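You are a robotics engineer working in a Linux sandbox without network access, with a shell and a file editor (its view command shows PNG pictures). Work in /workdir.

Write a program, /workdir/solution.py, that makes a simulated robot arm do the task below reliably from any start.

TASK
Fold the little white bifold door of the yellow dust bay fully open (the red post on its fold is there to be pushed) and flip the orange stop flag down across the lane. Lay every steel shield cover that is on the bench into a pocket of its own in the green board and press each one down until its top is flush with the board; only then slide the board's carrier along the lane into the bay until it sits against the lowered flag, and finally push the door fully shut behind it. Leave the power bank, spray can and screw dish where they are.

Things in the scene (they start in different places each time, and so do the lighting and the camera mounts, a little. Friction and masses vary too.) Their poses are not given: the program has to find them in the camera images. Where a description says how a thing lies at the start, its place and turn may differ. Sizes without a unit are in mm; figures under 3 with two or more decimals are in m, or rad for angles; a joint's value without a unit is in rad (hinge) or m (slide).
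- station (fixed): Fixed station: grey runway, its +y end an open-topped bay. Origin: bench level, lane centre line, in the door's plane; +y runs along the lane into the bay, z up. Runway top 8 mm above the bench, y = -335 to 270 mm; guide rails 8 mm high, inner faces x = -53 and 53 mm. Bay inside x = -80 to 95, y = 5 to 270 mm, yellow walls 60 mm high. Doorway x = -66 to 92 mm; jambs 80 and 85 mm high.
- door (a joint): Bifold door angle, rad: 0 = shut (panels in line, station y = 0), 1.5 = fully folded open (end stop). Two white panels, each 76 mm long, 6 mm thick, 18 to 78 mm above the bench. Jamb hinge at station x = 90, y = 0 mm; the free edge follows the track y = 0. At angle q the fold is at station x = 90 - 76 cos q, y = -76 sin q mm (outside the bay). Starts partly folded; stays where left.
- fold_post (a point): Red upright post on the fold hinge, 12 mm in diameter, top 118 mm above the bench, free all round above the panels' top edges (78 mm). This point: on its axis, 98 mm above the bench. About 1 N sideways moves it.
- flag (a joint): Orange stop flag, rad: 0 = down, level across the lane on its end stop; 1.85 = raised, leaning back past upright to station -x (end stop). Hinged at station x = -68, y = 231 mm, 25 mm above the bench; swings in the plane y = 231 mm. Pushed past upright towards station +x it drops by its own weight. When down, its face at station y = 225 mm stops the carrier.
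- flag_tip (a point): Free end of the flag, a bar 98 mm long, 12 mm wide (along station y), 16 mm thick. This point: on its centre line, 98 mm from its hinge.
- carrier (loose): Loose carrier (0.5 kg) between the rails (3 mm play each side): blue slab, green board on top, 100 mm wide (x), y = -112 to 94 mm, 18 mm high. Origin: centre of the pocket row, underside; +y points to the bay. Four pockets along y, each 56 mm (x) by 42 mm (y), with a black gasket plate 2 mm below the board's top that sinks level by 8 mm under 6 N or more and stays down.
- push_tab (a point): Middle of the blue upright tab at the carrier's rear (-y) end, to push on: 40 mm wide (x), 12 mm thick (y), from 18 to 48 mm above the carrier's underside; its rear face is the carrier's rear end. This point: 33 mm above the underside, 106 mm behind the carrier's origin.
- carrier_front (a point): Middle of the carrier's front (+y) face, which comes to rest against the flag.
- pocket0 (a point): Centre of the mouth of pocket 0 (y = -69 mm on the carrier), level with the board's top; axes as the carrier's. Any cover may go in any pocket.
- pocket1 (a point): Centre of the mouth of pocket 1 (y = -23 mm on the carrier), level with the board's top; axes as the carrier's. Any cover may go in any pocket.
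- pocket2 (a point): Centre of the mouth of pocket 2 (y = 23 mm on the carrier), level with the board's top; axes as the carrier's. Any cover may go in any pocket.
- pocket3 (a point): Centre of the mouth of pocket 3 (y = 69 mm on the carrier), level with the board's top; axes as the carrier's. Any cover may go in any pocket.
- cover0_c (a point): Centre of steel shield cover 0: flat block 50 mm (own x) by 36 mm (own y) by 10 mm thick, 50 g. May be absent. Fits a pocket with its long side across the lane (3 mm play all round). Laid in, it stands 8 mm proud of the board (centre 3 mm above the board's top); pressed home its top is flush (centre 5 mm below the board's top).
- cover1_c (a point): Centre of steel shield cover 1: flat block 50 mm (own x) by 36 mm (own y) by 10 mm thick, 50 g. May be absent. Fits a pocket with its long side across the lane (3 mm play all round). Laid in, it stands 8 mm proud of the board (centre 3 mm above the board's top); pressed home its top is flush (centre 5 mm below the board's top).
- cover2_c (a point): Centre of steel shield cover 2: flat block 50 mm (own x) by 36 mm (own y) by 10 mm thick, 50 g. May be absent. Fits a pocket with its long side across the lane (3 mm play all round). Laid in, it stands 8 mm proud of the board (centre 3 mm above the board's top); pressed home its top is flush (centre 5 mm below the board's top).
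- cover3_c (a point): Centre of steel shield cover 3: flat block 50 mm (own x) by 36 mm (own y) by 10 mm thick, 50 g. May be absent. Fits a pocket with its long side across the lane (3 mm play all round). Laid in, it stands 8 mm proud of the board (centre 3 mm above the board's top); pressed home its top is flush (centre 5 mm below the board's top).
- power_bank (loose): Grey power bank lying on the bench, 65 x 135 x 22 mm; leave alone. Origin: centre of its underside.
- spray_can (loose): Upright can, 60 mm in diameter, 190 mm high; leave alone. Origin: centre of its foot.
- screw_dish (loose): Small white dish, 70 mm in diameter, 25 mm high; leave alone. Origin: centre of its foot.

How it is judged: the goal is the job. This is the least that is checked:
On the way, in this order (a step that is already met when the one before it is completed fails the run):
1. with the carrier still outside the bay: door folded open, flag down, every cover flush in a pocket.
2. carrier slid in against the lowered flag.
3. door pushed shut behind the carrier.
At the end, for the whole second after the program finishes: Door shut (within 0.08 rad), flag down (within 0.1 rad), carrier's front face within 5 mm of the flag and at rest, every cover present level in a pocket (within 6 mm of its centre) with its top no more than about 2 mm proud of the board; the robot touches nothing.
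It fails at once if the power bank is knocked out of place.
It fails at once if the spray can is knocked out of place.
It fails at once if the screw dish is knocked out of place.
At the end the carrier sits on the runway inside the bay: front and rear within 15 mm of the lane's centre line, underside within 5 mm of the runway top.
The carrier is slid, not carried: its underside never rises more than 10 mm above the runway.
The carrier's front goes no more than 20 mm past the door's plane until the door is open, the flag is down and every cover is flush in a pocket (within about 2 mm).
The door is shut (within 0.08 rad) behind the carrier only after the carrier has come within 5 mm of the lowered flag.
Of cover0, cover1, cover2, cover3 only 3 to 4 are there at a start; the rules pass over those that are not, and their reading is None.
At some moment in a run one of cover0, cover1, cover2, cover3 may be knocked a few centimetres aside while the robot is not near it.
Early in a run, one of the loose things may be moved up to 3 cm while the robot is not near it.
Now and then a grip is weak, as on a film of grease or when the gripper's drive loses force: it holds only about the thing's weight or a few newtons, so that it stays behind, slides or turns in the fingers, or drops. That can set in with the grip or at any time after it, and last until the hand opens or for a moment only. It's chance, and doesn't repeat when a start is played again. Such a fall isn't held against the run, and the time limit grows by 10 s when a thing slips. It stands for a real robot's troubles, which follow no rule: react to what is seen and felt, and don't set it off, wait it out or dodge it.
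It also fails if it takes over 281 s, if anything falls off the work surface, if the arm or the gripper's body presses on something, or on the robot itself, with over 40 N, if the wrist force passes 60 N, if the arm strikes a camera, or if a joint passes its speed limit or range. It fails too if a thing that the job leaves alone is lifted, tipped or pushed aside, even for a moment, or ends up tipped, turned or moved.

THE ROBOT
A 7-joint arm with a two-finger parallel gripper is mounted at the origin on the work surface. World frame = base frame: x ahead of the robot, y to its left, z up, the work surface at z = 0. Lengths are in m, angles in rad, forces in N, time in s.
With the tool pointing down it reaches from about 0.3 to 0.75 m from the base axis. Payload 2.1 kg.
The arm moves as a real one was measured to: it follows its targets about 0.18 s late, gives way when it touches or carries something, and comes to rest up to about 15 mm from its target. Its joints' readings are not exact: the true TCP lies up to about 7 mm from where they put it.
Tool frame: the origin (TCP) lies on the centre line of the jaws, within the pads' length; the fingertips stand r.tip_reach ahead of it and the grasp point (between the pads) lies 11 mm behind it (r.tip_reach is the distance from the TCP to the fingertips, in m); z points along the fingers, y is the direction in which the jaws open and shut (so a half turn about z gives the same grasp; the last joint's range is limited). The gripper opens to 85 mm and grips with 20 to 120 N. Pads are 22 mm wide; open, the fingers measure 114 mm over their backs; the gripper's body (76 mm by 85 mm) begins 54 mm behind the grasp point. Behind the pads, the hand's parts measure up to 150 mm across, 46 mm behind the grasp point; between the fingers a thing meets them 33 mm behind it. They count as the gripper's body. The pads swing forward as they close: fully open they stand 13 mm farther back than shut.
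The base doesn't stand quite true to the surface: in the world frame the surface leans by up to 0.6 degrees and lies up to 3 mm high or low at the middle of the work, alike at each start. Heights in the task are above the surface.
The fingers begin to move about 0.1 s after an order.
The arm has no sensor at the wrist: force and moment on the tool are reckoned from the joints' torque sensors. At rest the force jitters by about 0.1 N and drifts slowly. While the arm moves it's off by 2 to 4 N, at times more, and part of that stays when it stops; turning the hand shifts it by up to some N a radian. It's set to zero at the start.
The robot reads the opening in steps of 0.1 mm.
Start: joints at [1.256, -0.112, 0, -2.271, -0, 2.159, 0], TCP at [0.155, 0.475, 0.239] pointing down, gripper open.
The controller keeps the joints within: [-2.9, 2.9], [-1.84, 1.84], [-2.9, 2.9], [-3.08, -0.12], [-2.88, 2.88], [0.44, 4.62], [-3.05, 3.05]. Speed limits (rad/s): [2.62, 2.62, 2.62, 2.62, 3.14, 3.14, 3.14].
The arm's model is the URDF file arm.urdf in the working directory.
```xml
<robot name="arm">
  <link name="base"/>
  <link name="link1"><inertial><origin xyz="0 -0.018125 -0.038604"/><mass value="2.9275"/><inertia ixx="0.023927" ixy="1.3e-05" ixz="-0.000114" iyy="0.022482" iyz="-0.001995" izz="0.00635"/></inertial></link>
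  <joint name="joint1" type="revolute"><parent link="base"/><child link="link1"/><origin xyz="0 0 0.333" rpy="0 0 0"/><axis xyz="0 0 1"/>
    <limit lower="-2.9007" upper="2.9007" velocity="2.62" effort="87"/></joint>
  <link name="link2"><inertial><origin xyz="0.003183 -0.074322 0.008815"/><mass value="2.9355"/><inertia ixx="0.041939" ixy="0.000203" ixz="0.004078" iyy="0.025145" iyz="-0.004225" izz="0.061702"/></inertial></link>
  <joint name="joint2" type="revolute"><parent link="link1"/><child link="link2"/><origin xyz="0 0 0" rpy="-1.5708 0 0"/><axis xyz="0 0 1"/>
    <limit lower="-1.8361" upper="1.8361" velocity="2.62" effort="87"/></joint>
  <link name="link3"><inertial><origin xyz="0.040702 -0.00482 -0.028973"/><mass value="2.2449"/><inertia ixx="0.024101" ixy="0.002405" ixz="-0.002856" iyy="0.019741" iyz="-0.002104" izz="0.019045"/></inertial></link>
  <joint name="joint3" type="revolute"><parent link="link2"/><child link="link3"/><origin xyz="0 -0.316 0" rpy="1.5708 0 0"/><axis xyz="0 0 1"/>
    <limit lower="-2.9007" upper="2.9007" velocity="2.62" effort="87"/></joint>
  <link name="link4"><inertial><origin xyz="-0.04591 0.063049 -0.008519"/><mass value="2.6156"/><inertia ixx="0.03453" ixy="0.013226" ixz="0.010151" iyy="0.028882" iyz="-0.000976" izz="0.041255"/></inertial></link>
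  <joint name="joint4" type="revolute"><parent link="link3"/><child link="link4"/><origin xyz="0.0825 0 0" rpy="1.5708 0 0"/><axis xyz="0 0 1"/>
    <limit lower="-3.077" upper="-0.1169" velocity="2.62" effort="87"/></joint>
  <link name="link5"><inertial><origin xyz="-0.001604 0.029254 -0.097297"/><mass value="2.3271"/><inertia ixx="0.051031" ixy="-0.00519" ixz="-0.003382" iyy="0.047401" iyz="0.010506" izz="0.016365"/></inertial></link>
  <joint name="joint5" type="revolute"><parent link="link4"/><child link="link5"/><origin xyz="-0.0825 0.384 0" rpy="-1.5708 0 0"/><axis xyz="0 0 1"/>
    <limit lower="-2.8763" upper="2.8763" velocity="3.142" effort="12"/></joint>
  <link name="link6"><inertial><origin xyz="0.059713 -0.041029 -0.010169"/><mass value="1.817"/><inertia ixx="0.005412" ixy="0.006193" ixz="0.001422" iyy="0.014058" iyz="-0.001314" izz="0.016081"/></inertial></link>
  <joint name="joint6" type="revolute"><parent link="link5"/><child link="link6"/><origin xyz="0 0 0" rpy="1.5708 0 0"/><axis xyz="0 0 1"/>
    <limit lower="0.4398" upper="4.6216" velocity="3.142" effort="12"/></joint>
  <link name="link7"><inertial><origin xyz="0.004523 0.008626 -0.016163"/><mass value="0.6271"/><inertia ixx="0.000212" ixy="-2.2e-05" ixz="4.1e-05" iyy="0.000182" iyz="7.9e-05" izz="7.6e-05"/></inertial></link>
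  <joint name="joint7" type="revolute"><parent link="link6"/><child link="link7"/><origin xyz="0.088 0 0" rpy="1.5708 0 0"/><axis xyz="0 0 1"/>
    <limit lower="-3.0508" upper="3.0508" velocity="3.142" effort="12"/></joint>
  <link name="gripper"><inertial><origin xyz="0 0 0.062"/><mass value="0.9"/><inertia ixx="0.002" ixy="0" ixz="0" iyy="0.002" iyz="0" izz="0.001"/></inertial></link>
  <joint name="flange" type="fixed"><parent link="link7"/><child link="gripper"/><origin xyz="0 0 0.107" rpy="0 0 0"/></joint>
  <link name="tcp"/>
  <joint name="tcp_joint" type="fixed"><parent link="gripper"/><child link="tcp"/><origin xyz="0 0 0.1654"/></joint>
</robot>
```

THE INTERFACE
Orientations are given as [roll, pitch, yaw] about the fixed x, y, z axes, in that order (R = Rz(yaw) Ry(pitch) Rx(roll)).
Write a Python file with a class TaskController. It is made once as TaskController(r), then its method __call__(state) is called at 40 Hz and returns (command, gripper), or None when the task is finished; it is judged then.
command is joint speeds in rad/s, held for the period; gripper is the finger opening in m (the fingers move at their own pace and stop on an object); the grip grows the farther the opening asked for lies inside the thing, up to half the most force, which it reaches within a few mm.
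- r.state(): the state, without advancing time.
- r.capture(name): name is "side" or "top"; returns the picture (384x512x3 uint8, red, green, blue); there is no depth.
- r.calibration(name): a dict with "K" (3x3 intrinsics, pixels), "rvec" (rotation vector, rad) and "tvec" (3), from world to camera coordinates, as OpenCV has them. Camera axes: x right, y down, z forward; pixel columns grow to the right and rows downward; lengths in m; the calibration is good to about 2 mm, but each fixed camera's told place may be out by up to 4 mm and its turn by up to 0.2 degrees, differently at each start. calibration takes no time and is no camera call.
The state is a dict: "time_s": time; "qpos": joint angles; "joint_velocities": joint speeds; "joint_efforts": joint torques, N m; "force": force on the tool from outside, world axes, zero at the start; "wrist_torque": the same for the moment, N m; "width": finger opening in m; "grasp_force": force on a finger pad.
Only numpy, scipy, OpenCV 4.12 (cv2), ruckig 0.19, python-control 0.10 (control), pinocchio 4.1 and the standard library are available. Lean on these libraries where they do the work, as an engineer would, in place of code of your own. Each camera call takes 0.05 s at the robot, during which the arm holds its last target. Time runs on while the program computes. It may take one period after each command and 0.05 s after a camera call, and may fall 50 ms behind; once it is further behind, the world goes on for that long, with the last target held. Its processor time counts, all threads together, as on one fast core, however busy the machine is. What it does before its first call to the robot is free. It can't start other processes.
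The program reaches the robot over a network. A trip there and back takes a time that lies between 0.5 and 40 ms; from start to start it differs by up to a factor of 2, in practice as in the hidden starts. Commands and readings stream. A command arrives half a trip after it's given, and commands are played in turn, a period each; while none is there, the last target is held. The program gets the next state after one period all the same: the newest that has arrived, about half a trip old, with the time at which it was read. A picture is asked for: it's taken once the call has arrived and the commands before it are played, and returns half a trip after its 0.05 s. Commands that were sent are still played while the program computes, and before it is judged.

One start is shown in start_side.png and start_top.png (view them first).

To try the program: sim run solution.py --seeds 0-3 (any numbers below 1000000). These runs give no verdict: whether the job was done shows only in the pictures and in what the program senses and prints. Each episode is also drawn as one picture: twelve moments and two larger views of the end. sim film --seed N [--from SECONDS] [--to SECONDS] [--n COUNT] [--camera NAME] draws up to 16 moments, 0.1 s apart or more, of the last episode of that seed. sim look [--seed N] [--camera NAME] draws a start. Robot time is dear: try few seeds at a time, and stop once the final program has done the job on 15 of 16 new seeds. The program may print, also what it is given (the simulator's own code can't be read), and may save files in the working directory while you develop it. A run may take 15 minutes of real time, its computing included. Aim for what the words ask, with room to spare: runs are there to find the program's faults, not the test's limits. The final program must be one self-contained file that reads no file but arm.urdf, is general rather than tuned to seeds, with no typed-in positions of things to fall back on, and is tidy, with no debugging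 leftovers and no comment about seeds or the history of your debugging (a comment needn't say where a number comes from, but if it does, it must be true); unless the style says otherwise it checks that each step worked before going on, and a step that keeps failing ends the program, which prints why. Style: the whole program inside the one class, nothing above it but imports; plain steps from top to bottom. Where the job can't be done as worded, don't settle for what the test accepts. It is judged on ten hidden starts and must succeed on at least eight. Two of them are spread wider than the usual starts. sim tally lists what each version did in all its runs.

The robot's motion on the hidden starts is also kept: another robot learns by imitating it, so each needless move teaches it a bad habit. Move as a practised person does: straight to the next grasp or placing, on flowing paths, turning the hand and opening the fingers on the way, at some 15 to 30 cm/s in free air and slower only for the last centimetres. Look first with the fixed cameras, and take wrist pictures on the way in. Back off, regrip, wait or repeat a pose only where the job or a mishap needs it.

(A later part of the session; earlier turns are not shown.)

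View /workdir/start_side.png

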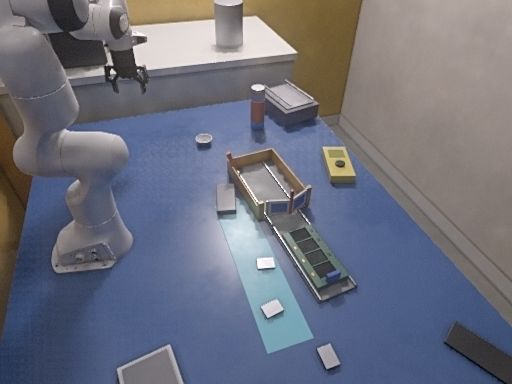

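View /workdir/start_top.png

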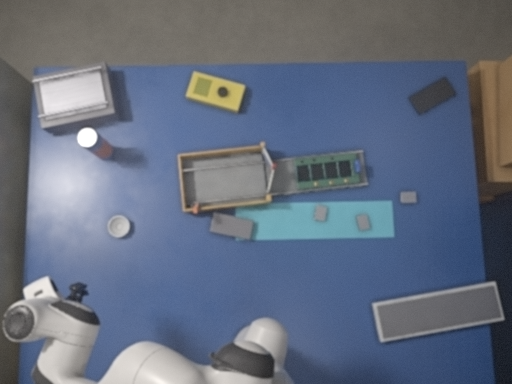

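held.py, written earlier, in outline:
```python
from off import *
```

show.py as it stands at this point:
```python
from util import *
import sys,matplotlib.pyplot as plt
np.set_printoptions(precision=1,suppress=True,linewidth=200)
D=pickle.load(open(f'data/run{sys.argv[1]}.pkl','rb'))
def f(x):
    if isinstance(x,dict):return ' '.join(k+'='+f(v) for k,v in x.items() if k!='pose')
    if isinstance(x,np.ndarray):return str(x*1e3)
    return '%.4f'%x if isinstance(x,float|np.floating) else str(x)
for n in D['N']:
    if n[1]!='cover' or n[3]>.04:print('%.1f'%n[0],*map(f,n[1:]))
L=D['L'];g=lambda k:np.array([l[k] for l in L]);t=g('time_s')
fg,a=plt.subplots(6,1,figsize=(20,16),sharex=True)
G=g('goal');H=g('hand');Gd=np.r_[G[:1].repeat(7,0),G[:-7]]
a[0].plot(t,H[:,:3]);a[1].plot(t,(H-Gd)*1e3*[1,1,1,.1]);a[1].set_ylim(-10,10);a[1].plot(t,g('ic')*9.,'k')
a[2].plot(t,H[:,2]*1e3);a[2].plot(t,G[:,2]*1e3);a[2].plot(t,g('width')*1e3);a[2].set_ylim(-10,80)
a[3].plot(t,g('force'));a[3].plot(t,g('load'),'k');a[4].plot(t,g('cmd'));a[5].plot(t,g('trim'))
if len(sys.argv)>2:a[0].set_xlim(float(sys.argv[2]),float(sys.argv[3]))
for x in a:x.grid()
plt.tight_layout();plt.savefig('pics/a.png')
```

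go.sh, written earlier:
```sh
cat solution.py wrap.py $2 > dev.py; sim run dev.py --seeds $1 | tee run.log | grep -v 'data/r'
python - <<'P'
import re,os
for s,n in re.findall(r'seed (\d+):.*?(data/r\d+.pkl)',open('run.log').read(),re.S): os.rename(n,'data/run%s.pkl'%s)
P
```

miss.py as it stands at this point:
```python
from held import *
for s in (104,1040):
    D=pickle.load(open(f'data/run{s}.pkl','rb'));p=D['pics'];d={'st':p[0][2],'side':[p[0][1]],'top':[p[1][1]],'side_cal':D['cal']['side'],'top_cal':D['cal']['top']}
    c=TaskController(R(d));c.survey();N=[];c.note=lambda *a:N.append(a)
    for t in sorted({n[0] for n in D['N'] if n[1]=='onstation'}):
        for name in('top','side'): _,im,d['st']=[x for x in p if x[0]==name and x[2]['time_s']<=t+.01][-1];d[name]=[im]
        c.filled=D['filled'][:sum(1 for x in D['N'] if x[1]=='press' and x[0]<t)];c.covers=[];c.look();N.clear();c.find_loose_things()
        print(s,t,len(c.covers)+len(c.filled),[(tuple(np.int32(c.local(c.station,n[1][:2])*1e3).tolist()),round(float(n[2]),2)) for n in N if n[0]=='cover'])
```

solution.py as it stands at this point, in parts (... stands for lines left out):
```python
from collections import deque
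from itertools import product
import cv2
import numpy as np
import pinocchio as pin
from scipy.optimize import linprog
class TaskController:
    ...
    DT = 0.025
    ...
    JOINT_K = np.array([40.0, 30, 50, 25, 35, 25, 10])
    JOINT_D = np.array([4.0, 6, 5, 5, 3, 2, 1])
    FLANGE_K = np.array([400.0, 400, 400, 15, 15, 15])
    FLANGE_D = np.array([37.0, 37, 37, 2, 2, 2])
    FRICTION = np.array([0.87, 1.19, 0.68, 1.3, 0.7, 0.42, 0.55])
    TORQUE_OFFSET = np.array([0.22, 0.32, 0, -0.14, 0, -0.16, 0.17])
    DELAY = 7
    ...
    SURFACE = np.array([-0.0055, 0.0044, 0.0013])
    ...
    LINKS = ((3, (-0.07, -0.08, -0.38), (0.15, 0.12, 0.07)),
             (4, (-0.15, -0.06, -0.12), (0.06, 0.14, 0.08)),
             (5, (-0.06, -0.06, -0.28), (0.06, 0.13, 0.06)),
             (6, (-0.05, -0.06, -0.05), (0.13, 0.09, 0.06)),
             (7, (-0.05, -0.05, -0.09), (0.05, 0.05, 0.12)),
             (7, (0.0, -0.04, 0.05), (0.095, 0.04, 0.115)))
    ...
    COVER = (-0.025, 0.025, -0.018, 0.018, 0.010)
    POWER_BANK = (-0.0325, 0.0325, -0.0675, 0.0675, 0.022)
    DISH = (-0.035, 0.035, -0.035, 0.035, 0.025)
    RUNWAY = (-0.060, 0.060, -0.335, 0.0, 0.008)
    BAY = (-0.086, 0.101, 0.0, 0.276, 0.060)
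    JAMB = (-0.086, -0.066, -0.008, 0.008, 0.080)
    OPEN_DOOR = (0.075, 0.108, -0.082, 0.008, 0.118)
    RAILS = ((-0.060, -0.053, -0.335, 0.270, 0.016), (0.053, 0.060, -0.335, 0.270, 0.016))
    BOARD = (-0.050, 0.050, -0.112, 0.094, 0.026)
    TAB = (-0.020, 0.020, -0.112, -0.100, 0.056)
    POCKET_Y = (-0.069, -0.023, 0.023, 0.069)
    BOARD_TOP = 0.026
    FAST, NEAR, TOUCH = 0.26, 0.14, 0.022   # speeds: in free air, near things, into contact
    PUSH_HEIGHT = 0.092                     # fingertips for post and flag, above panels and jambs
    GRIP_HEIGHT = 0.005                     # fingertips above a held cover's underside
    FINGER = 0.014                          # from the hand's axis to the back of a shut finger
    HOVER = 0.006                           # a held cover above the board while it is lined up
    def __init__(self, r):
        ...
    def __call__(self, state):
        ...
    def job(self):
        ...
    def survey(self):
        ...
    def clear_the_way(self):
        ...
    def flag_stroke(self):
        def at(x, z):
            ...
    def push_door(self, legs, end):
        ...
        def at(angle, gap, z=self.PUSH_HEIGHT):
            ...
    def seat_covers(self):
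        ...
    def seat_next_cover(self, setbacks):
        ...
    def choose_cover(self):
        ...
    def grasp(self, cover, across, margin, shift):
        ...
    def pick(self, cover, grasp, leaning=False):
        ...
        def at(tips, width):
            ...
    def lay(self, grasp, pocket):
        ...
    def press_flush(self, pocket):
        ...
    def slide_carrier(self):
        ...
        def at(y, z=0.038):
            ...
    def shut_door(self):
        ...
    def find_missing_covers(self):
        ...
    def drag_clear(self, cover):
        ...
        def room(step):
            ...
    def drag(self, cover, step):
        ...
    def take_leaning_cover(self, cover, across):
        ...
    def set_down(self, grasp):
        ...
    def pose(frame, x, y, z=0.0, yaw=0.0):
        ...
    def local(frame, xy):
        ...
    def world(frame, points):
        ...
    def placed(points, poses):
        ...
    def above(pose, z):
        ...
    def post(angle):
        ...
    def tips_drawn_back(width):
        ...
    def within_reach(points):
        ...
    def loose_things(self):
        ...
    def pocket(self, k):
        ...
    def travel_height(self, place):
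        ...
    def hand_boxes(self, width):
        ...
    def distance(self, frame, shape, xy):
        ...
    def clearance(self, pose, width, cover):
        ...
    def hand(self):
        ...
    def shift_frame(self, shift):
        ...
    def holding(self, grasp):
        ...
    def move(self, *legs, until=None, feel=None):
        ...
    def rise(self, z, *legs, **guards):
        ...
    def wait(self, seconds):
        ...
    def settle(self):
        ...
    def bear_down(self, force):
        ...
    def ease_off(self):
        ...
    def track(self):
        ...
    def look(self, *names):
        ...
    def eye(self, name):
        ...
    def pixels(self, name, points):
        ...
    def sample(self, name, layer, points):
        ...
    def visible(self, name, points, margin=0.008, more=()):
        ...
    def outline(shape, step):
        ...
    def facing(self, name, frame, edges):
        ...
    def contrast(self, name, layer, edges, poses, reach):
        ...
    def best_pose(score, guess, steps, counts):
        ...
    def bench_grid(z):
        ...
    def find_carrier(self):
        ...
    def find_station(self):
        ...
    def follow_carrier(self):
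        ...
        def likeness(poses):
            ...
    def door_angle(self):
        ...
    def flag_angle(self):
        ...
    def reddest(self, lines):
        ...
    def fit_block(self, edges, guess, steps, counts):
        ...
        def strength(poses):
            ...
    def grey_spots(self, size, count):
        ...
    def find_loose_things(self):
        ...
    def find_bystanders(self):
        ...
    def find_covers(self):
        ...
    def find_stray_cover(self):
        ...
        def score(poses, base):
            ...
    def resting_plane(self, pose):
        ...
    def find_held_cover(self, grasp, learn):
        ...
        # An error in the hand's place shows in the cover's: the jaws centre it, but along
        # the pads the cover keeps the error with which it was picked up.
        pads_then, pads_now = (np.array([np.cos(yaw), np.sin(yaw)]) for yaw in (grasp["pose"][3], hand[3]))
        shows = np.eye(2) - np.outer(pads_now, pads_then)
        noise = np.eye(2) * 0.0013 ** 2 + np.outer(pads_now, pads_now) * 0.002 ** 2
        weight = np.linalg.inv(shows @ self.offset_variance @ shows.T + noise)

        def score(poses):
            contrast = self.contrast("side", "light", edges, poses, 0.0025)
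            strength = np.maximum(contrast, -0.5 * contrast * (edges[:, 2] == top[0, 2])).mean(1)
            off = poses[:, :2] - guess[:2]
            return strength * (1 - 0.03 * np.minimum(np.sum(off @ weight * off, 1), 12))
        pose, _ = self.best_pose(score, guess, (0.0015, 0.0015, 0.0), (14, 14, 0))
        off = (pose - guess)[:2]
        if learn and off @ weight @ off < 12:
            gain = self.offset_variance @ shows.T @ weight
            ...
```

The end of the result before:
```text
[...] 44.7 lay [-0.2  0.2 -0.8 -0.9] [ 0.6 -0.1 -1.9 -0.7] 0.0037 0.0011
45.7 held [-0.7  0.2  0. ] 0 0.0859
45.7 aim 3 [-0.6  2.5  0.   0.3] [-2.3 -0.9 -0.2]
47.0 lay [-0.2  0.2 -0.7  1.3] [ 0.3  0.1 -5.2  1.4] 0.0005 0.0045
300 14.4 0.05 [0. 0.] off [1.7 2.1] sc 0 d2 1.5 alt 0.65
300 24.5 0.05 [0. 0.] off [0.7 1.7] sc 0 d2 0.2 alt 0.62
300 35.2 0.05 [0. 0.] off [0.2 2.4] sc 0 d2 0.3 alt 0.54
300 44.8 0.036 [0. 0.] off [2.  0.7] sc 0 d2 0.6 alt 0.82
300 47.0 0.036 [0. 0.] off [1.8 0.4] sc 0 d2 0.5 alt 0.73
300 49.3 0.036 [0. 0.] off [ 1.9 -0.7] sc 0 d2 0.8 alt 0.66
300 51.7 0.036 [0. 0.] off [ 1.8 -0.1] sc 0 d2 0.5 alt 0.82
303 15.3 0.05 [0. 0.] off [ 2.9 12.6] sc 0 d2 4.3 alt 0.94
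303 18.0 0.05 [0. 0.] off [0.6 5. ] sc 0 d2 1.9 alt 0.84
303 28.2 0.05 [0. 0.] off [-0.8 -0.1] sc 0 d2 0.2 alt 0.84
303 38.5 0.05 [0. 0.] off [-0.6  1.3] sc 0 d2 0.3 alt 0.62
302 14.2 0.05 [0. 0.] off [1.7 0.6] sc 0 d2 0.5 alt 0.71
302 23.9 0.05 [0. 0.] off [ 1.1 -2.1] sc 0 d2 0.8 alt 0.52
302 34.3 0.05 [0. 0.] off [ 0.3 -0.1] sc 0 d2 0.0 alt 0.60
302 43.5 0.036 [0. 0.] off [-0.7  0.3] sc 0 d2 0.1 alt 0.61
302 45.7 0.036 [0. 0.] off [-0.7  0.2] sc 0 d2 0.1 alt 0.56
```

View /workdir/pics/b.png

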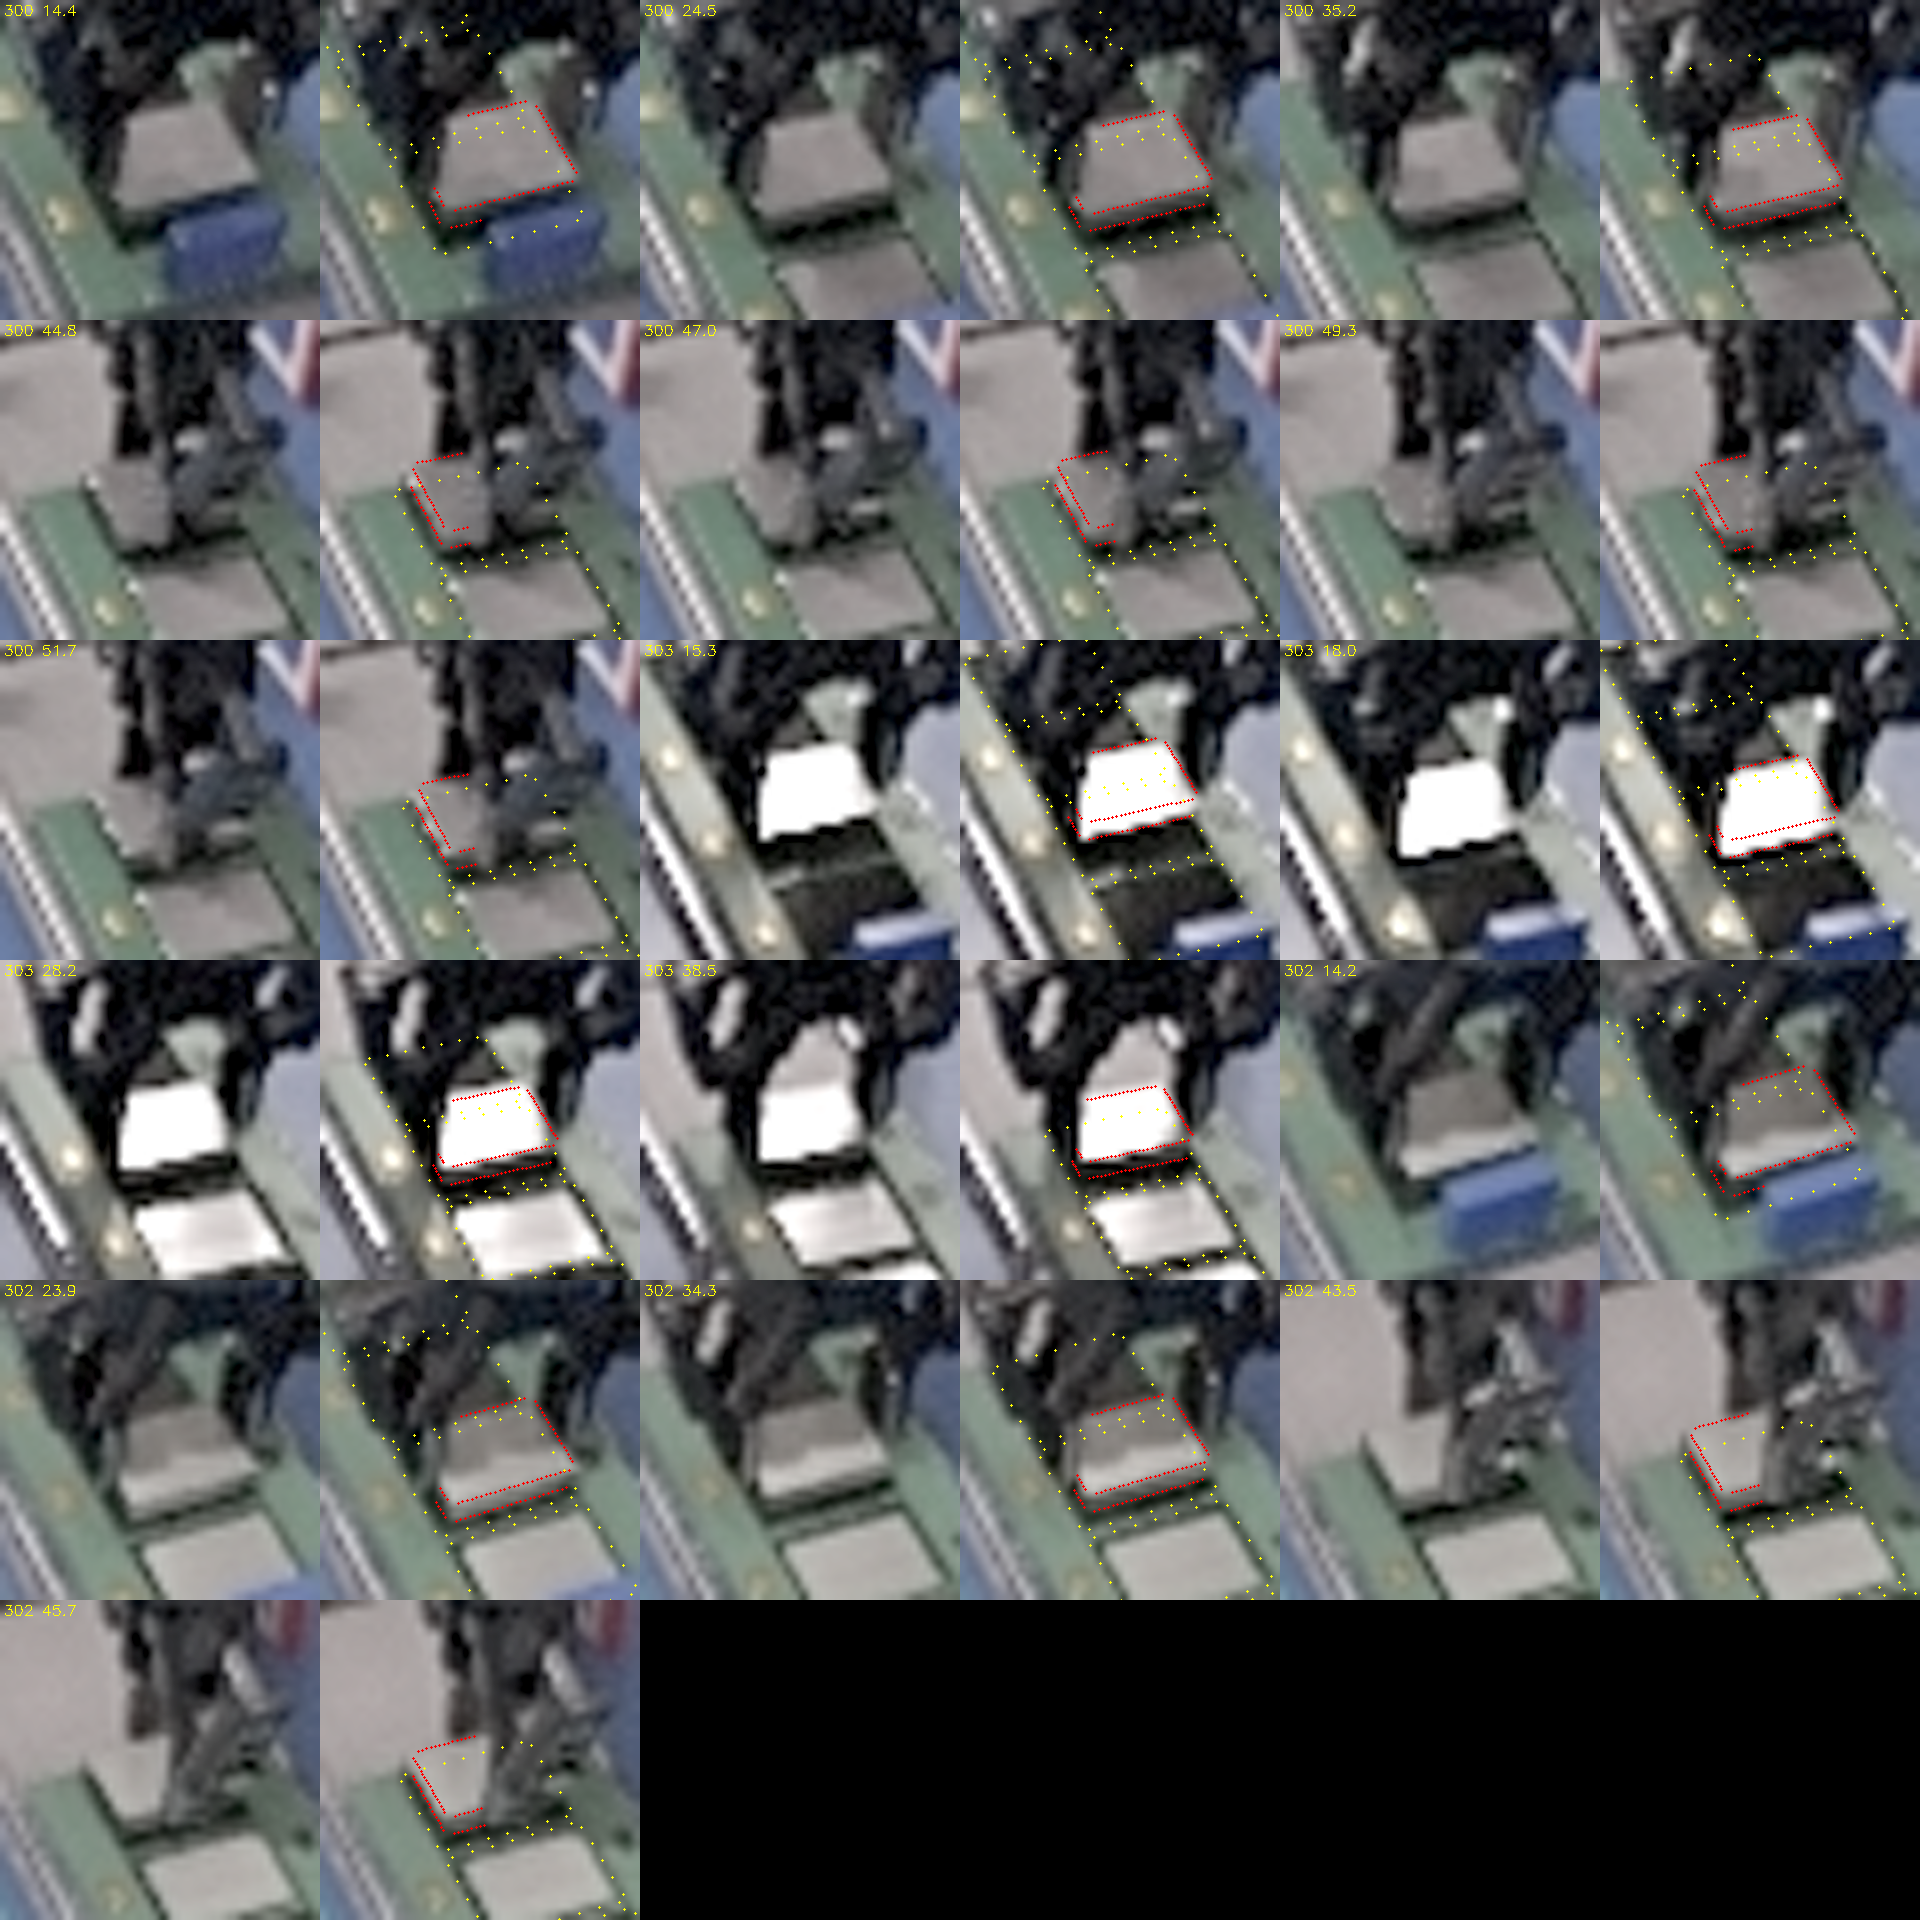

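```bash
cd /workdir && cat > gt.py <<'EOF'
from held import *
import glob
src=open('logged.py').read()
S=[]
for s in (2,3,4,5,6,7,8,9,101,104,120,135,300,302,303):
    D=pickle.load(open(f'data/run{s}.pkl','rb'));N=D['N']
    if not D['H']:continue
    last=dict(D['H'][-1]);cl,_=rebuild(D,last)
    aims=[n for n in N if n[1]=='aim'];lays=[n for n in N if n[1]=='lay'];grips=[n[0] for n in N if n[1]=='grip']
    if len(aims)!=len(D['H']) or len(lays)!=len(aims): print('skip',s);continue
    for i,(h,a,l) in enumerate(zip(D['H'],aims,lays)):
        k=a[2]
        if i+1<len(aims) and aims[i+1][2]==k: continue
        if l[3][2]>-.0028: continue
        if k in last['filled']:
            e=cl.outline((-.025,.025,-.018,.018,.026),.002)
            if k==0:e=e[(e[:,5]==2)|(e[:,5]==3)|((e[:,5]==1)&(e[:,1]>.006))]
            p,sc=cl.best_pose(lambda p:cl.contrast('side','light',e,p,.0015).mean(1),cl.pocket(k),(.001,.001,.02),(3,3,2));p=p[:2];good=1
        else: p=cl.pocket(k)[:2];good=0
        newoff=a[4][:2]
        handpos=h['hand'][:2]+h['offset'][:2]+a[3][:2]+l[3][:2]   # reading frame
        rel=p-handpos
        g0=max(t for t in grips if t<a[0])
        for h2 in D['H'][:i+1]:
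            if h2['t']>g0: S.append((s,D,h2,h2['hand'][:2]+h2['offset'][:2]+rel,good))
line='strength = np.maximum(contrast, -0.5 * contrast * (edges[:, 2] == top[0, 2])).mean(1)'
assert line in src
def var(new,reach='0.0025',layer='light'):
    ns={};exec(src.replace(line,new).replace('"side", "light", edges, poses, 0.0025',f'"side", "{layer}", edges, poses, {reach}'),ns);return ns['TaskController']
V={'cur':var(line)}
for w in (.7,.5,.3,0):
    for r in ('0.0025','0.0018'):
        V[f'w{w} r{r}']=var(f'up=edges[:, 2] == top[0, 2];strength = np.where(up,np.maximum(contrast,-.5*contrast),{w}*np.maximum(contrast,0)).mean(1)',r)
V['w.5 shade']=var('up=edges[:, 2] == top[0, 2];strength = np.where(up,np.maximum(contrast,-.5*contrast),.5*np.maximum(contrast,0)).mean(1)',layer='shade')
E={k:[] for k in V}
for s,D,h,t,good in S:
    c,_=rebuild(D,h)
    for k,T in V.items():
        c.__class__=T;E[k].append((c.find_held_cover(h['grasp'],False)-t)*1e3)
good=np.array([x[4] for x in S])==1
for k in V:
    e=np.array(E[k])[good];print(k,'mean',e.mean(0),'sd',e.std(0),'max',np.abs(e).max(0),'>2:',(np.abs(e).max(1)>2).sum(),'/',len(e))
for i,x in enumerate(S):print(x[0],'%.1f'%x[2]['t'],x[2]['grasp']['across'],x[4],*[E[k][i].round(1) for k in ('cur','w0.7 r0.0025','w0.5 r0.0025','w0.5 r0.0018','w0.3 r0.0025','w0 r0.0025')])
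EOF
python3 gt.py
```

```text
cur mean [-1.029 -0.171] sd [1.099 2.19 ] max [3.088 6.33 ] >2: 15 / 44
w0.7 r0.0025 mean [-1.188 -0.478] sd [1.052 1.91 ] max [3.127 5.737] >2: 15 / 44
w0.7 r0.0018 mean [-1.264 -0.525] sd [1.016 1.949] max [3.017 5.965] >2: 17 / 44
w0.5 r0.0025 mean [-1.327 -0.665] sd [1.012 1.676] max [3.11  5.825] >2: 16 / 44
w0.5 r0.0018 mean [-1.379 -0.734] sd [0.989 1.683] max [3.11  5.919] >2: 17 / 44
w0.3 r0.0025 mean [-1.398 -0.769] sd [0.966 1.695] max [3.193 5.825] >2: 19 / 44
w0.3 r0.0018 mean [-1.446 -0.84 ] sd [0.97  1.686] max [3.199 5.919] >2: 20 / 44
w0 r0.0025 mean [-1.521 -1.043] sd [0.952 1.857] max [3.271 5.825] >2: 24 / 44
w0 r0.0018 mean [-1.502 -1.089] sd [0.966 1.876] max [3.281 6.149] >2: 22 / 44
w.5 shade mean [-0.959 -0.567] sd [1.052 1.783] max [2.803 5.816] >2: 17 / 44
2 17.2 0.05 1 [-2.9 -0. ] [-2.9 -0. ] [-2.9 -0. ] [-2.9 -0.2] [-2.9 -0. ] [-2.9 -0. ]
2 27.2 0.05 1 [-1.5 -1.4] [-1.7 -1.5] [-1.7 -1.5] [-1.8 -1.6] [-1.7 -1.5] [-2.  -1.5]
2 36.4 0.036 1 [-0.5 -1. ] [-1.1 -1.5] [-1.6 -1. ] [-2.6 -1.5] [-2.1 -1.4] [-2.4 -1.3]
2 47.0 0.036 0 [-1.6 -2.2] [-2.4 -2.2] [-3.  -2.5] [-4.  -2.8] [-3.7 -2.6] [-3.9 -2.5]
3 14.6 0.05 1 [-2.1 -2.4] [-2.1 -2.4] [-2.1 -2.4] [-2.1 -2.5] [-2.1 -2.4] [-2.2 -2.2]
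3 23.8 0.05 1 [-1.4 -1.7] [-1.7 -1.9] [-1.7 -1.9] [-1.8 -2.2] [-1.8 -1.9] [-1.9 -2. ]
3 34.2 0.05 1 [-1.  -1.9] [-0.9 -2. ] [-1.2 -2.2] [-1.  -2.4] [-1.2 -2.2] [-1.2 -2.2]
3 42.9 0.05 0 [-1.1 -1.8] [-1.2 -1.8] [-1.2 -1.8] [-1.3 -1.8] [-1.2 -1.8] [-1.2 -1.8]
4 13.6 0.05 1 [-1.4 -1.8] [-1.4 -1.8] [-1.6 -1.8] [-1.5 -1.9] [-1.4 -2.1] [-1.4 -2.1]
4 23.4 0.05 1 [-1.3 -1.7] [-1.5 -2. ] [-1.6 -2.1] [-1.7 -2.1] [-1.7 -2.3] [-1.7 -2.8]
4 33.7 0.05 0 [-0.3 -2.1] [-1.1 -2.6] [-1.1 -3. ] [-1.7 -3. ] [-1.6 -3.5] [-1.9 -4.8]
5 14.3 0.05 1 [-2.7  0. ] [-2.9  0.1] [-3.  0.] [-2.9 -0.1] [-3.  0.] [-3.1  0. ]
5 23.2 0.05 1 [-2.1 -1.2] [-2.2 -1.4] [-2.3 -1.4] [-2.3 -1.5] [-2.3 -1.4] [-2.4 -1.7]
5 31.9 0.05 1 [-2.  -2.8] [-2.  -2.8] [-2.1 -2.9] [-2.1 -3. ] [-2.1 -2.9] [-2.1 -3.1]
5 41.7 0.036 0 [ 1.1 -2.1] [ 0.3 -2.3] [-0.2 -2.3] [-1.4 -2.1] [-1.2 -2.2] [-1.4 -2.4]
6 15.2 0.05 1 [-1.5 -5.5] [-1.5 -5.5] [-1.9 -5.4] [-1.8 -5.6] [-2.  -5.5] [-2.1 -5.6]
6 25.1 0.05 1 [-0.4 -1.8] [-0.6 -1.9] [-0.9 -2.1] [-0.9 -2.3] [-1.  -2.4] [-1.1 -2.6]
6 35.2 0.05 0 [-0.8 -1.8] [-0.9 -2. ] [-1.1 -2. ] [-1.  -2.1] [-1.2 -2.4] [-1.3 -3. ]
7 14.4 0.05 1 [-1.5 -0.4] [-1.6 -0.6] [-1.8 -0.5] [-1.9 -0.6] [-1.8 -0.5] [-2.1 -0.6]
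7 23.7 0.05 1 [1.6 2. ] [1.7 1.7] [1.5 1.6] [1.3 1.4] [1.1 1.4] [1.2 0.9]
7 34.0 0.05 1 [-1.1 -1.5] [-1.3 -1.6] [-1.2 -1.8] [-1.5 -1.6] [-1.5 -1.9] [-1.5 -2.3]
7 45.1 0.05 0 [-0.3 -1.7] [-1.  -2.5] [-1.3 -3. ] [-1.2 -2.9] [-1.4 -3. ] [-2.  -3.9]
8 19.5 0.05 1 [-3.1 -5.7] [-3.1 -5.7] [-3.  -5.8] [-3.  -5.9] [-3.  -5.8] [-3.  -5.8]
8 36.7 0.05 1 [-2.  -0.9] [-2.1 -1.1] [-2.2 -1.3] [-2.3 -1.4] [-2.1 -1.6] [-2.3 -2.5]
8 39.8 0.05 1 [-2.2 -0.6] [-2.1 -0.9] [-2.2 -1. ] [-2.4 -1. ] [-2.2 -1. ] [-2.2 -1. ]
8 51.5 0.05 1 [-1.2 -1.1] [-1.5 -1.4] [-1.5 -1.8] [-1.8 -1.9] [-1.6 -2.2] [-2.1 -2.8]
8 64.7 0.036 0 [-0.2 -1.7] [-0.9 -2. ] [-1.2 -2.2] [-1.5 -2.2] [-1.8 -2.2] [-2.5 -2.3]
9 19.5 0.05 1 [-3.  0.] [-3.1 -0.3] [-3.1 -0.5] [-3.1 -0.5] [-3.2 -0.7] [-3.3 -1. ]
9 57.8 0.05 1 [-0.4 -1.8] [-0.4 -1.8] [-0.5 -1.9] [-0.9 -1.9] [-0.7 -1.9] [-0.8 -1.9]
9 70.6 0.036 0 [ 3.1 -1.8] [-1.2 -2.1] [-1.3 -2.1] [-1.3 -2.2] [-1.3 -2.1] [-1.7 -2.2]
101 14.6 0.05 1 [-2.5  1.7] [-2.5  1.7] [-2.5  1.7] [-2.4  1.7] [-2.5  1.7] [-2.5  1.7]
101 27.6 0.05 1 [0.9 2.4] [0.6 2.3] [0.5 2.2] [0.6 2.1] [0.4 2. ] [-0.   1.6]
101 45.3 0.036 1 [0.4 0.3] [ 0.1 -0.1] [-0.3 -0.2] [-0.5 -0.1] [-0.6 -0.3] [-1.1 -0.8]
101 64.2 0.05 0 [-0.1 -0.5] [-0.3 -1.7] [-1.8 -7.8] [-1.  -2.4] [-1.8 -7.8] [-1.8 -7.8]
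104 33.5 0.05 1 [-1.8  1.8] [-1.8  1.8] [-1.8  1.8] [-1.8  1.7] [-1.8  1.8] [-1.8  1.8]
104 49.6 0.05 1 [-0.9  1.5] [-1.1  0.9] [-1.2  0.8] [-1.1  0.6] [-1.3  0.7] [-1.4  0.2]
104 81.7 0.05 1 [0. 1.] [-0.5  0.8] [-0.3  0.6] [-0.2  0.7] [-0.3  0.4] [-0.5  0.2]
104 115.5 0.05 0 [-0.4  0.2] [-0.8 -0.5] [-1.3 -2.7] [-1.1 -2.4] [-1.3 -2.7] [-1.2 -2.8]
120 18.3 0.05 1 [-1.1  0.9] [-1.2  0.8] [-1.2  0.8] [-1.2  0.9] [-1.5  0.8] [-1.7  0.6]
120 31.2 0.05 1 [-1.3 -0.7] [-1.5 -1.3] [-1.8 -1.8] [-1.6 -1.2] [-1.5 -2.5] [-1.8 -3.1]
120 46.1 0.05 1 [-0.5 -0.6] [-0.4 -0.9] [-0.7 -0.9] [-1.  -0.7] [-1.  -1.2] [-1.3 -5.7]
120 59.6 0.036 0 [ 0.5 -0.1] [-0.4 -0.3] [-1.  -0.8] [-2.3 -0.9] [-2.4 -1.3] [-2.3 -2.7]
135 18.7 0.05 1 [-1.4  0.9] [-1.4  0.9] [-1.4  0.9] [-1.2  1. ] [-1.4  0.9] [-1.4  0.9]
135 28.8 0.05 1 [-0.1  0.8] [-0.3  0.8] [-0.3  0.7] [-0.4  0.6] [-0.3  0.7] [-0.4  0.6]
135 31.1 0.05 1 [-0.1  0.5] [-0.1  0.3] [-0.1  0.3] [-0.3  0.3] [-0.1  0.3] [-0.1  0.2]
135 48.0 0.036 1 [-0.2 -0.3] [-0.7 -0.5] [-1.1 -0.3] [-1.  -0.6] [-1.2 -0.5] [-1.4 -0.6]
135 62.5 0.05 0 [-0.5 -0.3] [-0.7 -0.4] [-0.7 -0.4] [-0.6 -0.3] [-0.7 -0.6] [-0.7 -0.7]
300 14.4 0.05 1 [-1.3  0.8] [-1.3  0.8] [-1.5  0.9] [-1.7  0.8] [-1.6  0.9] [-1.6  0.9]
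300 24.5 0.05 1 [-0.8  0.4] [-1.3  0.5] [-1.5  0.5] [-1.6  0.4] [-1.5  0.5] [-1.6  0.3]
300 35.2 0.05 1 [-0.  -0.2] [-0.2 -0.3] [-0.2 -0.3] [-0.5 -0.3] [-0.2 -0.3] [-0.5 -0.5]
300 44.8 0.036 0 [2.1 0.3] [-2.  -1.3] [-2.  -1.3] [-2.  -1.2] [-2.  -1.3] [-2.2 -1.9]
300 47.0 0.036 0 [2.1 0.6] [-1.6 -0.6] [-1.5 -0.9] [-1.9 -1.1] [-1.7 -1.1] [-1.9 -1.7]
300 49.3 0.036 0 [ 2.2 -0.4] [-1.8 -0.6] [-1.9 -1. ] [-2.1 -0.9] [-2.  -1.4] [-2.  -1.4]
300 51.7 0.036 0 [2.1 0.1] [-2.1 -0.8] [-1.9 -1. ] [-2.2 -0.7] [-2. -1.] [-2.2 -0.9]
302 14.2 0.05 1 [-2.1  1.1] [-2.1  1.1] [-2.1  1.1] [-1.8  0.9] [-2.1  1.1] [-2.1  1.1]
302 23.9 0.05 1 [-0.2  1.8] [-0.4  1.6] [-0.4  1.6] [-0.5  1.3] [-0.4  1.3] [-0.5  1.2]
302 34.3 0.05 1 [ 1.  -0.3] [ 0.9 -0.5] [ 0.8 -0.5] [ 0.6 -0.5] [ 0.6 -0.6] [ 0.5 -0.7]
302 43.5 0.036 0 [0.2 2.5] [-0.2  2.4] [-0.8  2.3] [-1.   2.2] [-1.2  2.2] [-1.7  1.8]
302 45.7 0.036 0 [0.3 2.6] [-0.4  2.6] [-1.1  2.3] [-2.4  2.2] [-1.7  2. ] [-2.3  1.9]
303 15.3 0.05 1 [0.2 6.3] [-1.4 -0.3] [-1.7 -0.1] [-1.5 -0.3] [-1.7 -0.1] [-1.8 -0.3]
303 18.0 0.05 1 [0.1 6.2] [-0.1  5.7] [-1.2 -0.4] [-1.1 -0.5] [-1.2 -0.4] [-1.6 -0.5]
303 28.2 0.05 1 [ 0.4 -0.7] [ 0.4 -0.7] [ 0.2 -0.7] [ 0.3 -0.8] [ 0.2 -0.7] [ 0.1 -0.7]
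303 38.5 0.05 0 [-0.3 -0. ] [-0.3 -0.1] [-0.4 -0.1] [-0.4 -0.2] [-0.4 -0.1] [-0.4 -0.1]
```

```bash
cd /workdir && sed -i 's/for w in (.7,.5,.3,0)/for w in (.7,.65,.6,.55,.5)/; s/(2,3,4,5,6,7,8,9,101/(101/' gt.py && sed -i "s/('cur','w0.7 r0.0025'.*)\])/('cur','w0.65 r0.0025','w0.6 r0.0025','w0.55 r0.0025','w0.6 r0.0018','w0.55 r0.0018')])/" gt.py && python3 gt.py
```

```text
cur mean [-0.521  1.168] sd [0.922 1.816] max [2.534 6.33 ] >2: 5 / 22
w0.7 r0.0025 mean [-0.737  0.695] sd [0.874 1.427] max [2.534 5.689] >2: 4 / 22
w0.7 r0.0018 mean [-0.766  0.706] sd [0.818 1.426] max [2.345 5.965] >2: 3 / 22
w0.65 r0.0025 mean [-0.762  0.681] sd [0.871 1.447] max [2.534 5.689] >2: 4 / 22
w0.65 r0.0018 mean [-0.784  0.698] sd [0.815 1.425] max [2.439 5.965] >2: 3 / 22
w0.6 r0.0025 mean [-0.862  0.414] sd [0.852 0.957] max [2.534 2.254] >2: 3 / 22
w0.6 r0.0018 mean [-0.85   0.394] sd [0.784 0.871] max [2.439 2.066] >2: 2 / 22
w0.55 r0.0025 mean [-0.866  0.409] sd [0.855 0.95 ] max [2.534 2.158] >2: 3 / 22
w0.55 r0.0018 mean [-0.875  0.384] sd [0.787 0.893] max [2.439 2.066] >2: 2 / 22
w0.5 r0.0025 mean [-0.895  0.389] sd [0.856 0.963] max [2.534 2.158] >2: 3 / 22
w0.5 r0.0018 mean [-0.897  0.367] sd [0.795 0.874] max [2.439 2.066] >2: 2 / 22
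w.5 shade mean [-0.533  0.39 ] sd [0.91  1.292] max [2.442 3.41 ] >2: 4 / 22
101 14.6 0.05 1 [-2.5  1.7] [-2.5  1.7] [-2.5  1.7] [-2.5  1.7] [-2.4  1.7] [-2.4  1.7]
101 27.6 0.05 1 [0.9 2.4] [0.6 2.3] [0.6 2.3] [0.5 2.2] [0.6 2.1] [0.6 2.1]
101 45.3 0.036 1 [0.4 0.3] [-0.1 -0.1] [-0.1 -0.1] [-0.1 -0.1] [-0.5 -0.1] [-0.5 -0.1]
101 64.2 0.05 0 [-0.1 -0.5] [-0.4 -1.9] [-0.6 -2.1] [-0.7 -2.1] [-0.6 -2. ] [-1.  -2.4]
104 33.5 0.05 1 [-1.8  1.8] [-1.8  1.8] [-1.8  1.8] [-1.8  1.8] [-1.8  1.7] [-1.8  1.7]
104 49.6 0.05 1 [-0.9  1.5] [-1.1  0.9] [-1.1  0.9] [-1.1  0.9] [-1.   0.9] [-1.   0.9]
104 81.7 0.05 1 [0. 1.] [-0.5  0.8] [-0.5  0.8] [-0.3  0.6] [-0.2  0.7] [-0.2  0.7]
104 115.5 0.05 0 [-0.4  0.2] [-0.8 -0.5] [-1.1 -0.7] [-1.3 -2.7] [-1.3 -0.7] [-1.3 -0.7]
120 18.3 0.05 1 [-1.1  0.9] [-1.2  0.8] [-1.2  0.8] [-1.2  0.8] [-1.   0.9] [-1.1  0.9]
120 31.2 0.05 1 [-1.3 -0.7] [-1.8 -1.6] [-1.8 -1.6] [-1.8 -1.6] [-1.3 -0.9] [-1.5 -1.2]
120 46.1 0.05 1 [-0.5 -0.6] [-0.4 -0.9] [-0.7 -0.9] [-0.7 -0.9] [-1.  -0.7] [-1.  -0.7]
120 59.6 0.036 0 [ 0.5 -0.1] [-0.6 -0.7] [-0.6 -0.7] [-0.8 -0.6] [-2.3 -0.7] [-2.3 -0.9]
135 18.7 0.05 1 [-1.4  0.9] [-1.4  0.9] [-1.4  0.9] [-1.4  0.9] [-1.2  1. ] [-1.2  1. ]
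135 28.8 0.05 1 [-0.1  0.8] [-0.3  0.8] [-0.3  0.8] [-0.3  0.8] [-0.2  0.6] [-0.4  0.6]
135 31.1 0.05 1 [-0.1  0.5] [-0.1  0.3] [-0.1  0.3] [-0.1  0.3] [-0.3  0.3] [-0.3  0.3]
135 48.0 0.036 1 [-0.2 -0.3] [-0.7 -0.5] [-1.1 -0.3] [-1.1 -0.3] [-1.  -0.6] [-1.  -0.6]
135 62.5 0.05 0 [-0.5 -0.3] [-0.7 -0.4] [-0.7 -0.4] [-0.7 -0.4] [-0.6 -0.3] [-0.6 -0.3]
300 14.4 0.05 1 [-1.3  0.8] [-1.3  0.8] [-1.3  0.8] [-1.5  0.9] [-1.7  0.8] [-1.7  0.8]
300 24.5 0.05 1 [-0.8  0.4] [-1.3  0.5] [-1.5  0.5] [-1.5  0.5] [-1.6  0.4] [-1.6  0.4]
300 35.2 0.05 1 [-0.  -0.2] [-0.2 -0.3] [-0.2 -0.3] [-0.2 -0.3] [-0.5 -0.3] [-0.5 -0.3]
300 44.8 0.036 0 [2.1 0.3] [-2.  -1.3] [-2.  -1.3] [-2.  -1.3] [-1.9 -1.1] [-1.9 -1.1]
300 47.0 0.036 0 [2.1 0.6] [-1.6 -0.6] [-1.6 -0.6] [-1.5 -0.9] [-1.9 -1.1] [-1.9 -1.1]
300 49.3 0.036 0 [ 2.2 -0.4] [-1.8 -0.6] [-1.8 -0.6] [-1.8 -0.6] [-2.1 -0.9] [-2.1 -0.9]
300 51.7 0.036 0 [2.1 0.1] [-2.1 -0.8] [-1.9 -1. ] [-1.9 -1. ] [-2.2 -0.7] [-2.2 -0.7]
302 14.2 0.05 1 [-2.1  1.1] [-2.1  1.1] [-2.1  1.1] [-2.1  1.1] [-1.8  0.9] [-1.8  0.9]
302 23.9 0.05 1 [-0.2  1.8] [-0.4  1.6] [-0.4  1.6] [-0.4  1.6] [-0.4  1.5] [-0.4  1.5]
302 34.3 0.05 1 [ 1.  -0.3] [ 0.8 -0.5] [ 0.8 -0.5] [ 0.8 -0.5] [ 0.6 -0.5] [ 0.6 -0.5]
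302 43.5 0.036 0 [0.2 2.5] [-0.4  2.3] [-0.5  2.4] [-0.7  2.3] [-0.9  2.2] [-1.   2.2]
302 45.7 0.036 0 [0.3 2.6] [-0.5  2.3] [-0.9  2.2] [-0.9  2.2] [-1.   2.1] [-1.3  2.2]
303 15.3 0.05 1 [0.2 6.3] [-1.4 -0.3] [-1.4 -0.3] [-1.4 -0.3] [-1.2 -0.4] [-1.3 -0.4]
303 18.0 0.05 1 [0.1 6.2] [-0.1  5.7] [-1.2 -0.4] [-1.2 -0.4] [-1.1 -0.5] [-1.1 -0.5]
303 28.2 0.05 1 [ 0.4 -0.7] [ 0.4 -0.7] [ 0.2 -0.7] [ 0.2 -0.7] [ 0.3 -0.8] [ 0.3 -0.8]
303 38.5 0.05 0 [-0.3 -0. ] [-0.3 -0.1] [-0.3 -0.1] [-0.4 -0.1] [-0.4 -0.1] [-0.4 -0.2]
```

```bash
cd /workdir && python3 - <<'EOF'
s=open('solution.py').read()
def rep(a,b):
    global s
    assert s.count(a)==1,(a,s.count(a))
    s=s.replace(a,b)
rep('''        def score(poses):
            contrast = self.contrast("side", "light", edges, poses, 0.0025)
            strength = np.maximum(contrast, -0.5 * contrast * (edges[:, 2] == top[0, 2])).mean(1)
''','''        # The lower edges count for less: where the sides are dark they would settle on the bright top's.
        def score(poses):
            contrast = self.contrast("side", "light", edges, poses, 0.002)
            strength = np.where(edges[:, 2] == top[0, 2], np.maximum(contrast, -0.5 * contrast),
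                                0.6 * np.maximum(contrast, 0)).mean(1)
''')
open('solution.py','w').write(s)
EOF
cat half.py; cat > half2.py <<'EOF'

Dev=TaskController
class TaskController(Dev):
    CAP=200
    OFF=[(0,.0045),(0,-.0045),(.0045,0),(0,.005)]
    def __init__(s,r):
        s.done=set();Dev.__init__(s,r)
    def lay(s,g,p):
        k=len(s.filled)
        if k in s.done: return (yield from Dev.lay(s,g,p))
        s.done.add(k);print('leave on rim',s.OFF[k],round(s.state['time_s'],1))
        on_rim = s.BOARD_TOP + g["z"]
        hover = s.pose(s.pocket(p), 0, 0, on_rim + s.HOVER, g["turn"]);hover = s.pose(hover[[0, 1, 3]], g["shift"], 0, hover[2])
        yield from s.rise(.09,(s.above(hover,.1),.26),(hover,.11));yield from s.settle();s.look('side')
        seen=s.find_held_cover(g,True);aim=s.hand()+np.r_[s.pocket(p)[:2]+s.OFF[k]-seen,0,0]
        yield from s.move((s.above(aim,on_rim+.004),.025),(s.above(aim,on_rim-.012),.016),feel=((0,0,-1),3.))
        s.opening=g['across']+.008;yield from s.wait(.2);yield from s.move((s.above(s.goal,s.BOARD_TOP+.014),.1))
        if k==1:   # a first drag that does nothing, so the regrip is tried too
            s.lame=1
        return True
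    lame=0
    def drag(s,c,step):
        if s.lame: s.lame=0;step=0*step
        yield from Dev.drag(s,c,step)
EOF
bash go.sh 302 half2.py; python3 show.py 302 | grep -E 'press|onstation|grip|touch'
```

```text

Dev=TaskController
class TaskController(Dev):
    CAP=150
    PLAN=[(0,0),(.006,0),(0,.006),(-.005,-.003)]
    def __init__(s,r):
        s.done=set();Dev.__init__(s,r)
    def lay(s,g,p):
        k=len(s.filled)
        if k not in s.done:
            s.done.add(k);q=s.pose(s.pocket(p),*s.PLAN[k],.031,g['turn'])
            yield from s.rise(.1,(s.above(q,.1),.26),(s.above(q,.045),.14),(q,.03));yield from s.wait(.3);s.opening=g['across']+.008;yield from s.wait(.3);print('left at',s.PLAN[k])
            yield from s.move((s.above(q,.04),.1));return k>0
        return (yield from Dev.lay(s,g,p))
seed 302: ran (163.1 s, 2.02 s of it while the program computed)
  peaks (forces smoothed over 0.04 s; joint_speed as a share of its limit): {'wrist_N': 18.75, 'joint_speed': 0.49}
  printed:
    leave on rim (0, 0.0045) 12.4
    The pressing fingers stop 9 mm above the board.
    leave on rim (0, -0.0045) 29.9
    leave on rim (0.0045, 0) 40.4
    The pressing fingers stop 9 mm above the board.
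    The cover stands on the pocket's rim.
    The cover stands on the pocket's rim.
    The cover stands on the pocket's rim.
    The cover stands on the pocket's rim.
    The cover stands on the pocket's rim.
    The cover stands on the pocket's rim.
    The cover stands on the pocket's rim.
    The cover stands on the pocket's rim.
    The cover stands on the pocket's rim.
    The cover stands on the pocket's rim.
    The cover stands on the pocket's rim.
    The cover stands on the pocket's rim.
    The cover stands on the pocket's rim.
    The cover stands on the pocket's rim.
    The cover stands on the pocket's rim.
    The cover stands on the pocket's rim.
    The cover stands on the pocket's rim.
    The cover stands on the pocket's rim.
    The cover stands on the pocket's rim.
    The cover stands on the pocket's rim.
    The cover stands on the pocket's rim.
    The cover stands on the pocket's rim.
    The cover stands on the pocket's rim.
    The cover stands on the pocket's rim.
    The cover stands on the pocket's rim.
    The cover stands on the pocket's rim.
    The cover stands on the pocket's rim.
    The cover stands on the pocket's rim.
    The cover stands on the pocket's rim.
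    The cover stands on the pocket's rim.
    Stopped: a cover keeps failing to go into its pocket
seed 302 drawn, picture: /workdir/pics/film_100_302.png
1 run
11.2 touch True -0.0002 0.0000 [ 360.  -256.4   -9.3  825.7] across=0.0500 open=0.0740 shift=0.0006 turn=1.5708 turning=1.7222 room=0.0120 z=0.0037
12.4 grip 0.0037 0.0039 0.0473 61.6445
17.5 press [ 536.1 -260.1   35.1 1578.9] 0.0091
21.3 onstation [ 539.5 -260.   -28.7] 0.4924 [  3.  -63.5] -0.0372
26.4 press [ 536.  -266.1   25.9 1543. ] -0.0001
29.3 touch False 0.0061 -0.0002 [ 486.1 -511.1   -3.  1068.4] across=0.0500 open=0.0740 shift=-0.0002 turn=1.5708 turning=1.0387 room=0.0120 z=0.0027
29.9 grip 0.0027 0.0031 0.0477 62.6356
36.7 press [ 535.7 -201.8   25.8 1577.8] -0.0001
39.8 touch False 0.0065 -0.0002 [ 489.6 -511.8   -2.6 1068. ] across=0.0500 open=0.0740 shift=-0.0000 turn=1.5708 turning=1.0744 room=0.0120 z=0.0030
40.4 grip 0.0030 0.0034 0.0477 62.3876
46.3 press [ 540.3 -170.8   34.9 1577.2] 0.0091
50.0 touch False 0.0062 -0.0002 [ 430.7 -118.3    1.    16.3] across=0.0360 open=0.0600 shift=0.0012 turn=0.0000 turning=1.5701 room=0.0120 z=0.0045
50.5 grip 0.0045 0.0045 0.0337 60.3018
69.0 touch False 0.0064 -0.0002 [ 431.2 -120.3    1.2   -0.2] across=0.0360 open=0.0600 shift=0.0011 turn=0.0000 turning=0.0257 room=0.0120 z=0.0046
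69.6 grip 0.0046 0.0046 0.0337 60.2097
88.1 touch False 0.0064 -0.0002 [ 430.2 -122.6    1.2  -16.4] across=0.0360 open=0.0600 shift=0.0011 turn=0.0000 turning=0.0436 room=0.0120 z=0.0046
88.7 grip 0.0046 0.0046 0.0337 60.1530
107.2 touch False 0.0064 -0.0002 [ 430.7 -124.7    1.2  -17.7] across=0.0360 open=0.0600 shift=0.0011 turn=0.0000 turning=0.0273 room=0.0120 z=0.0046
107.8 grip 0.0046 0.0046 0.0337 60.2113
126.2 touch False 0.0064 -0.0002 [ 431.9 -127.4    1.2  -17.7] across=0.0360 open=0.0600 shift=0.0010 turn=0.0000 turning=0.0273 room=0.0120 z=0.0046
126.8 grip 0.0046 0.0045 0.0337 60.1615
145.2 touch False 0.0064 -0.0002 [ 432.  -129.4    1.2  -17.7] across=0.0360 open=0.0600 shift=0.0011 turn=0.0000 turning=0.0273 room=0.0120 z=0.0046
145.8 grip 0.0046 0.0046 0.0337 60.2109
```

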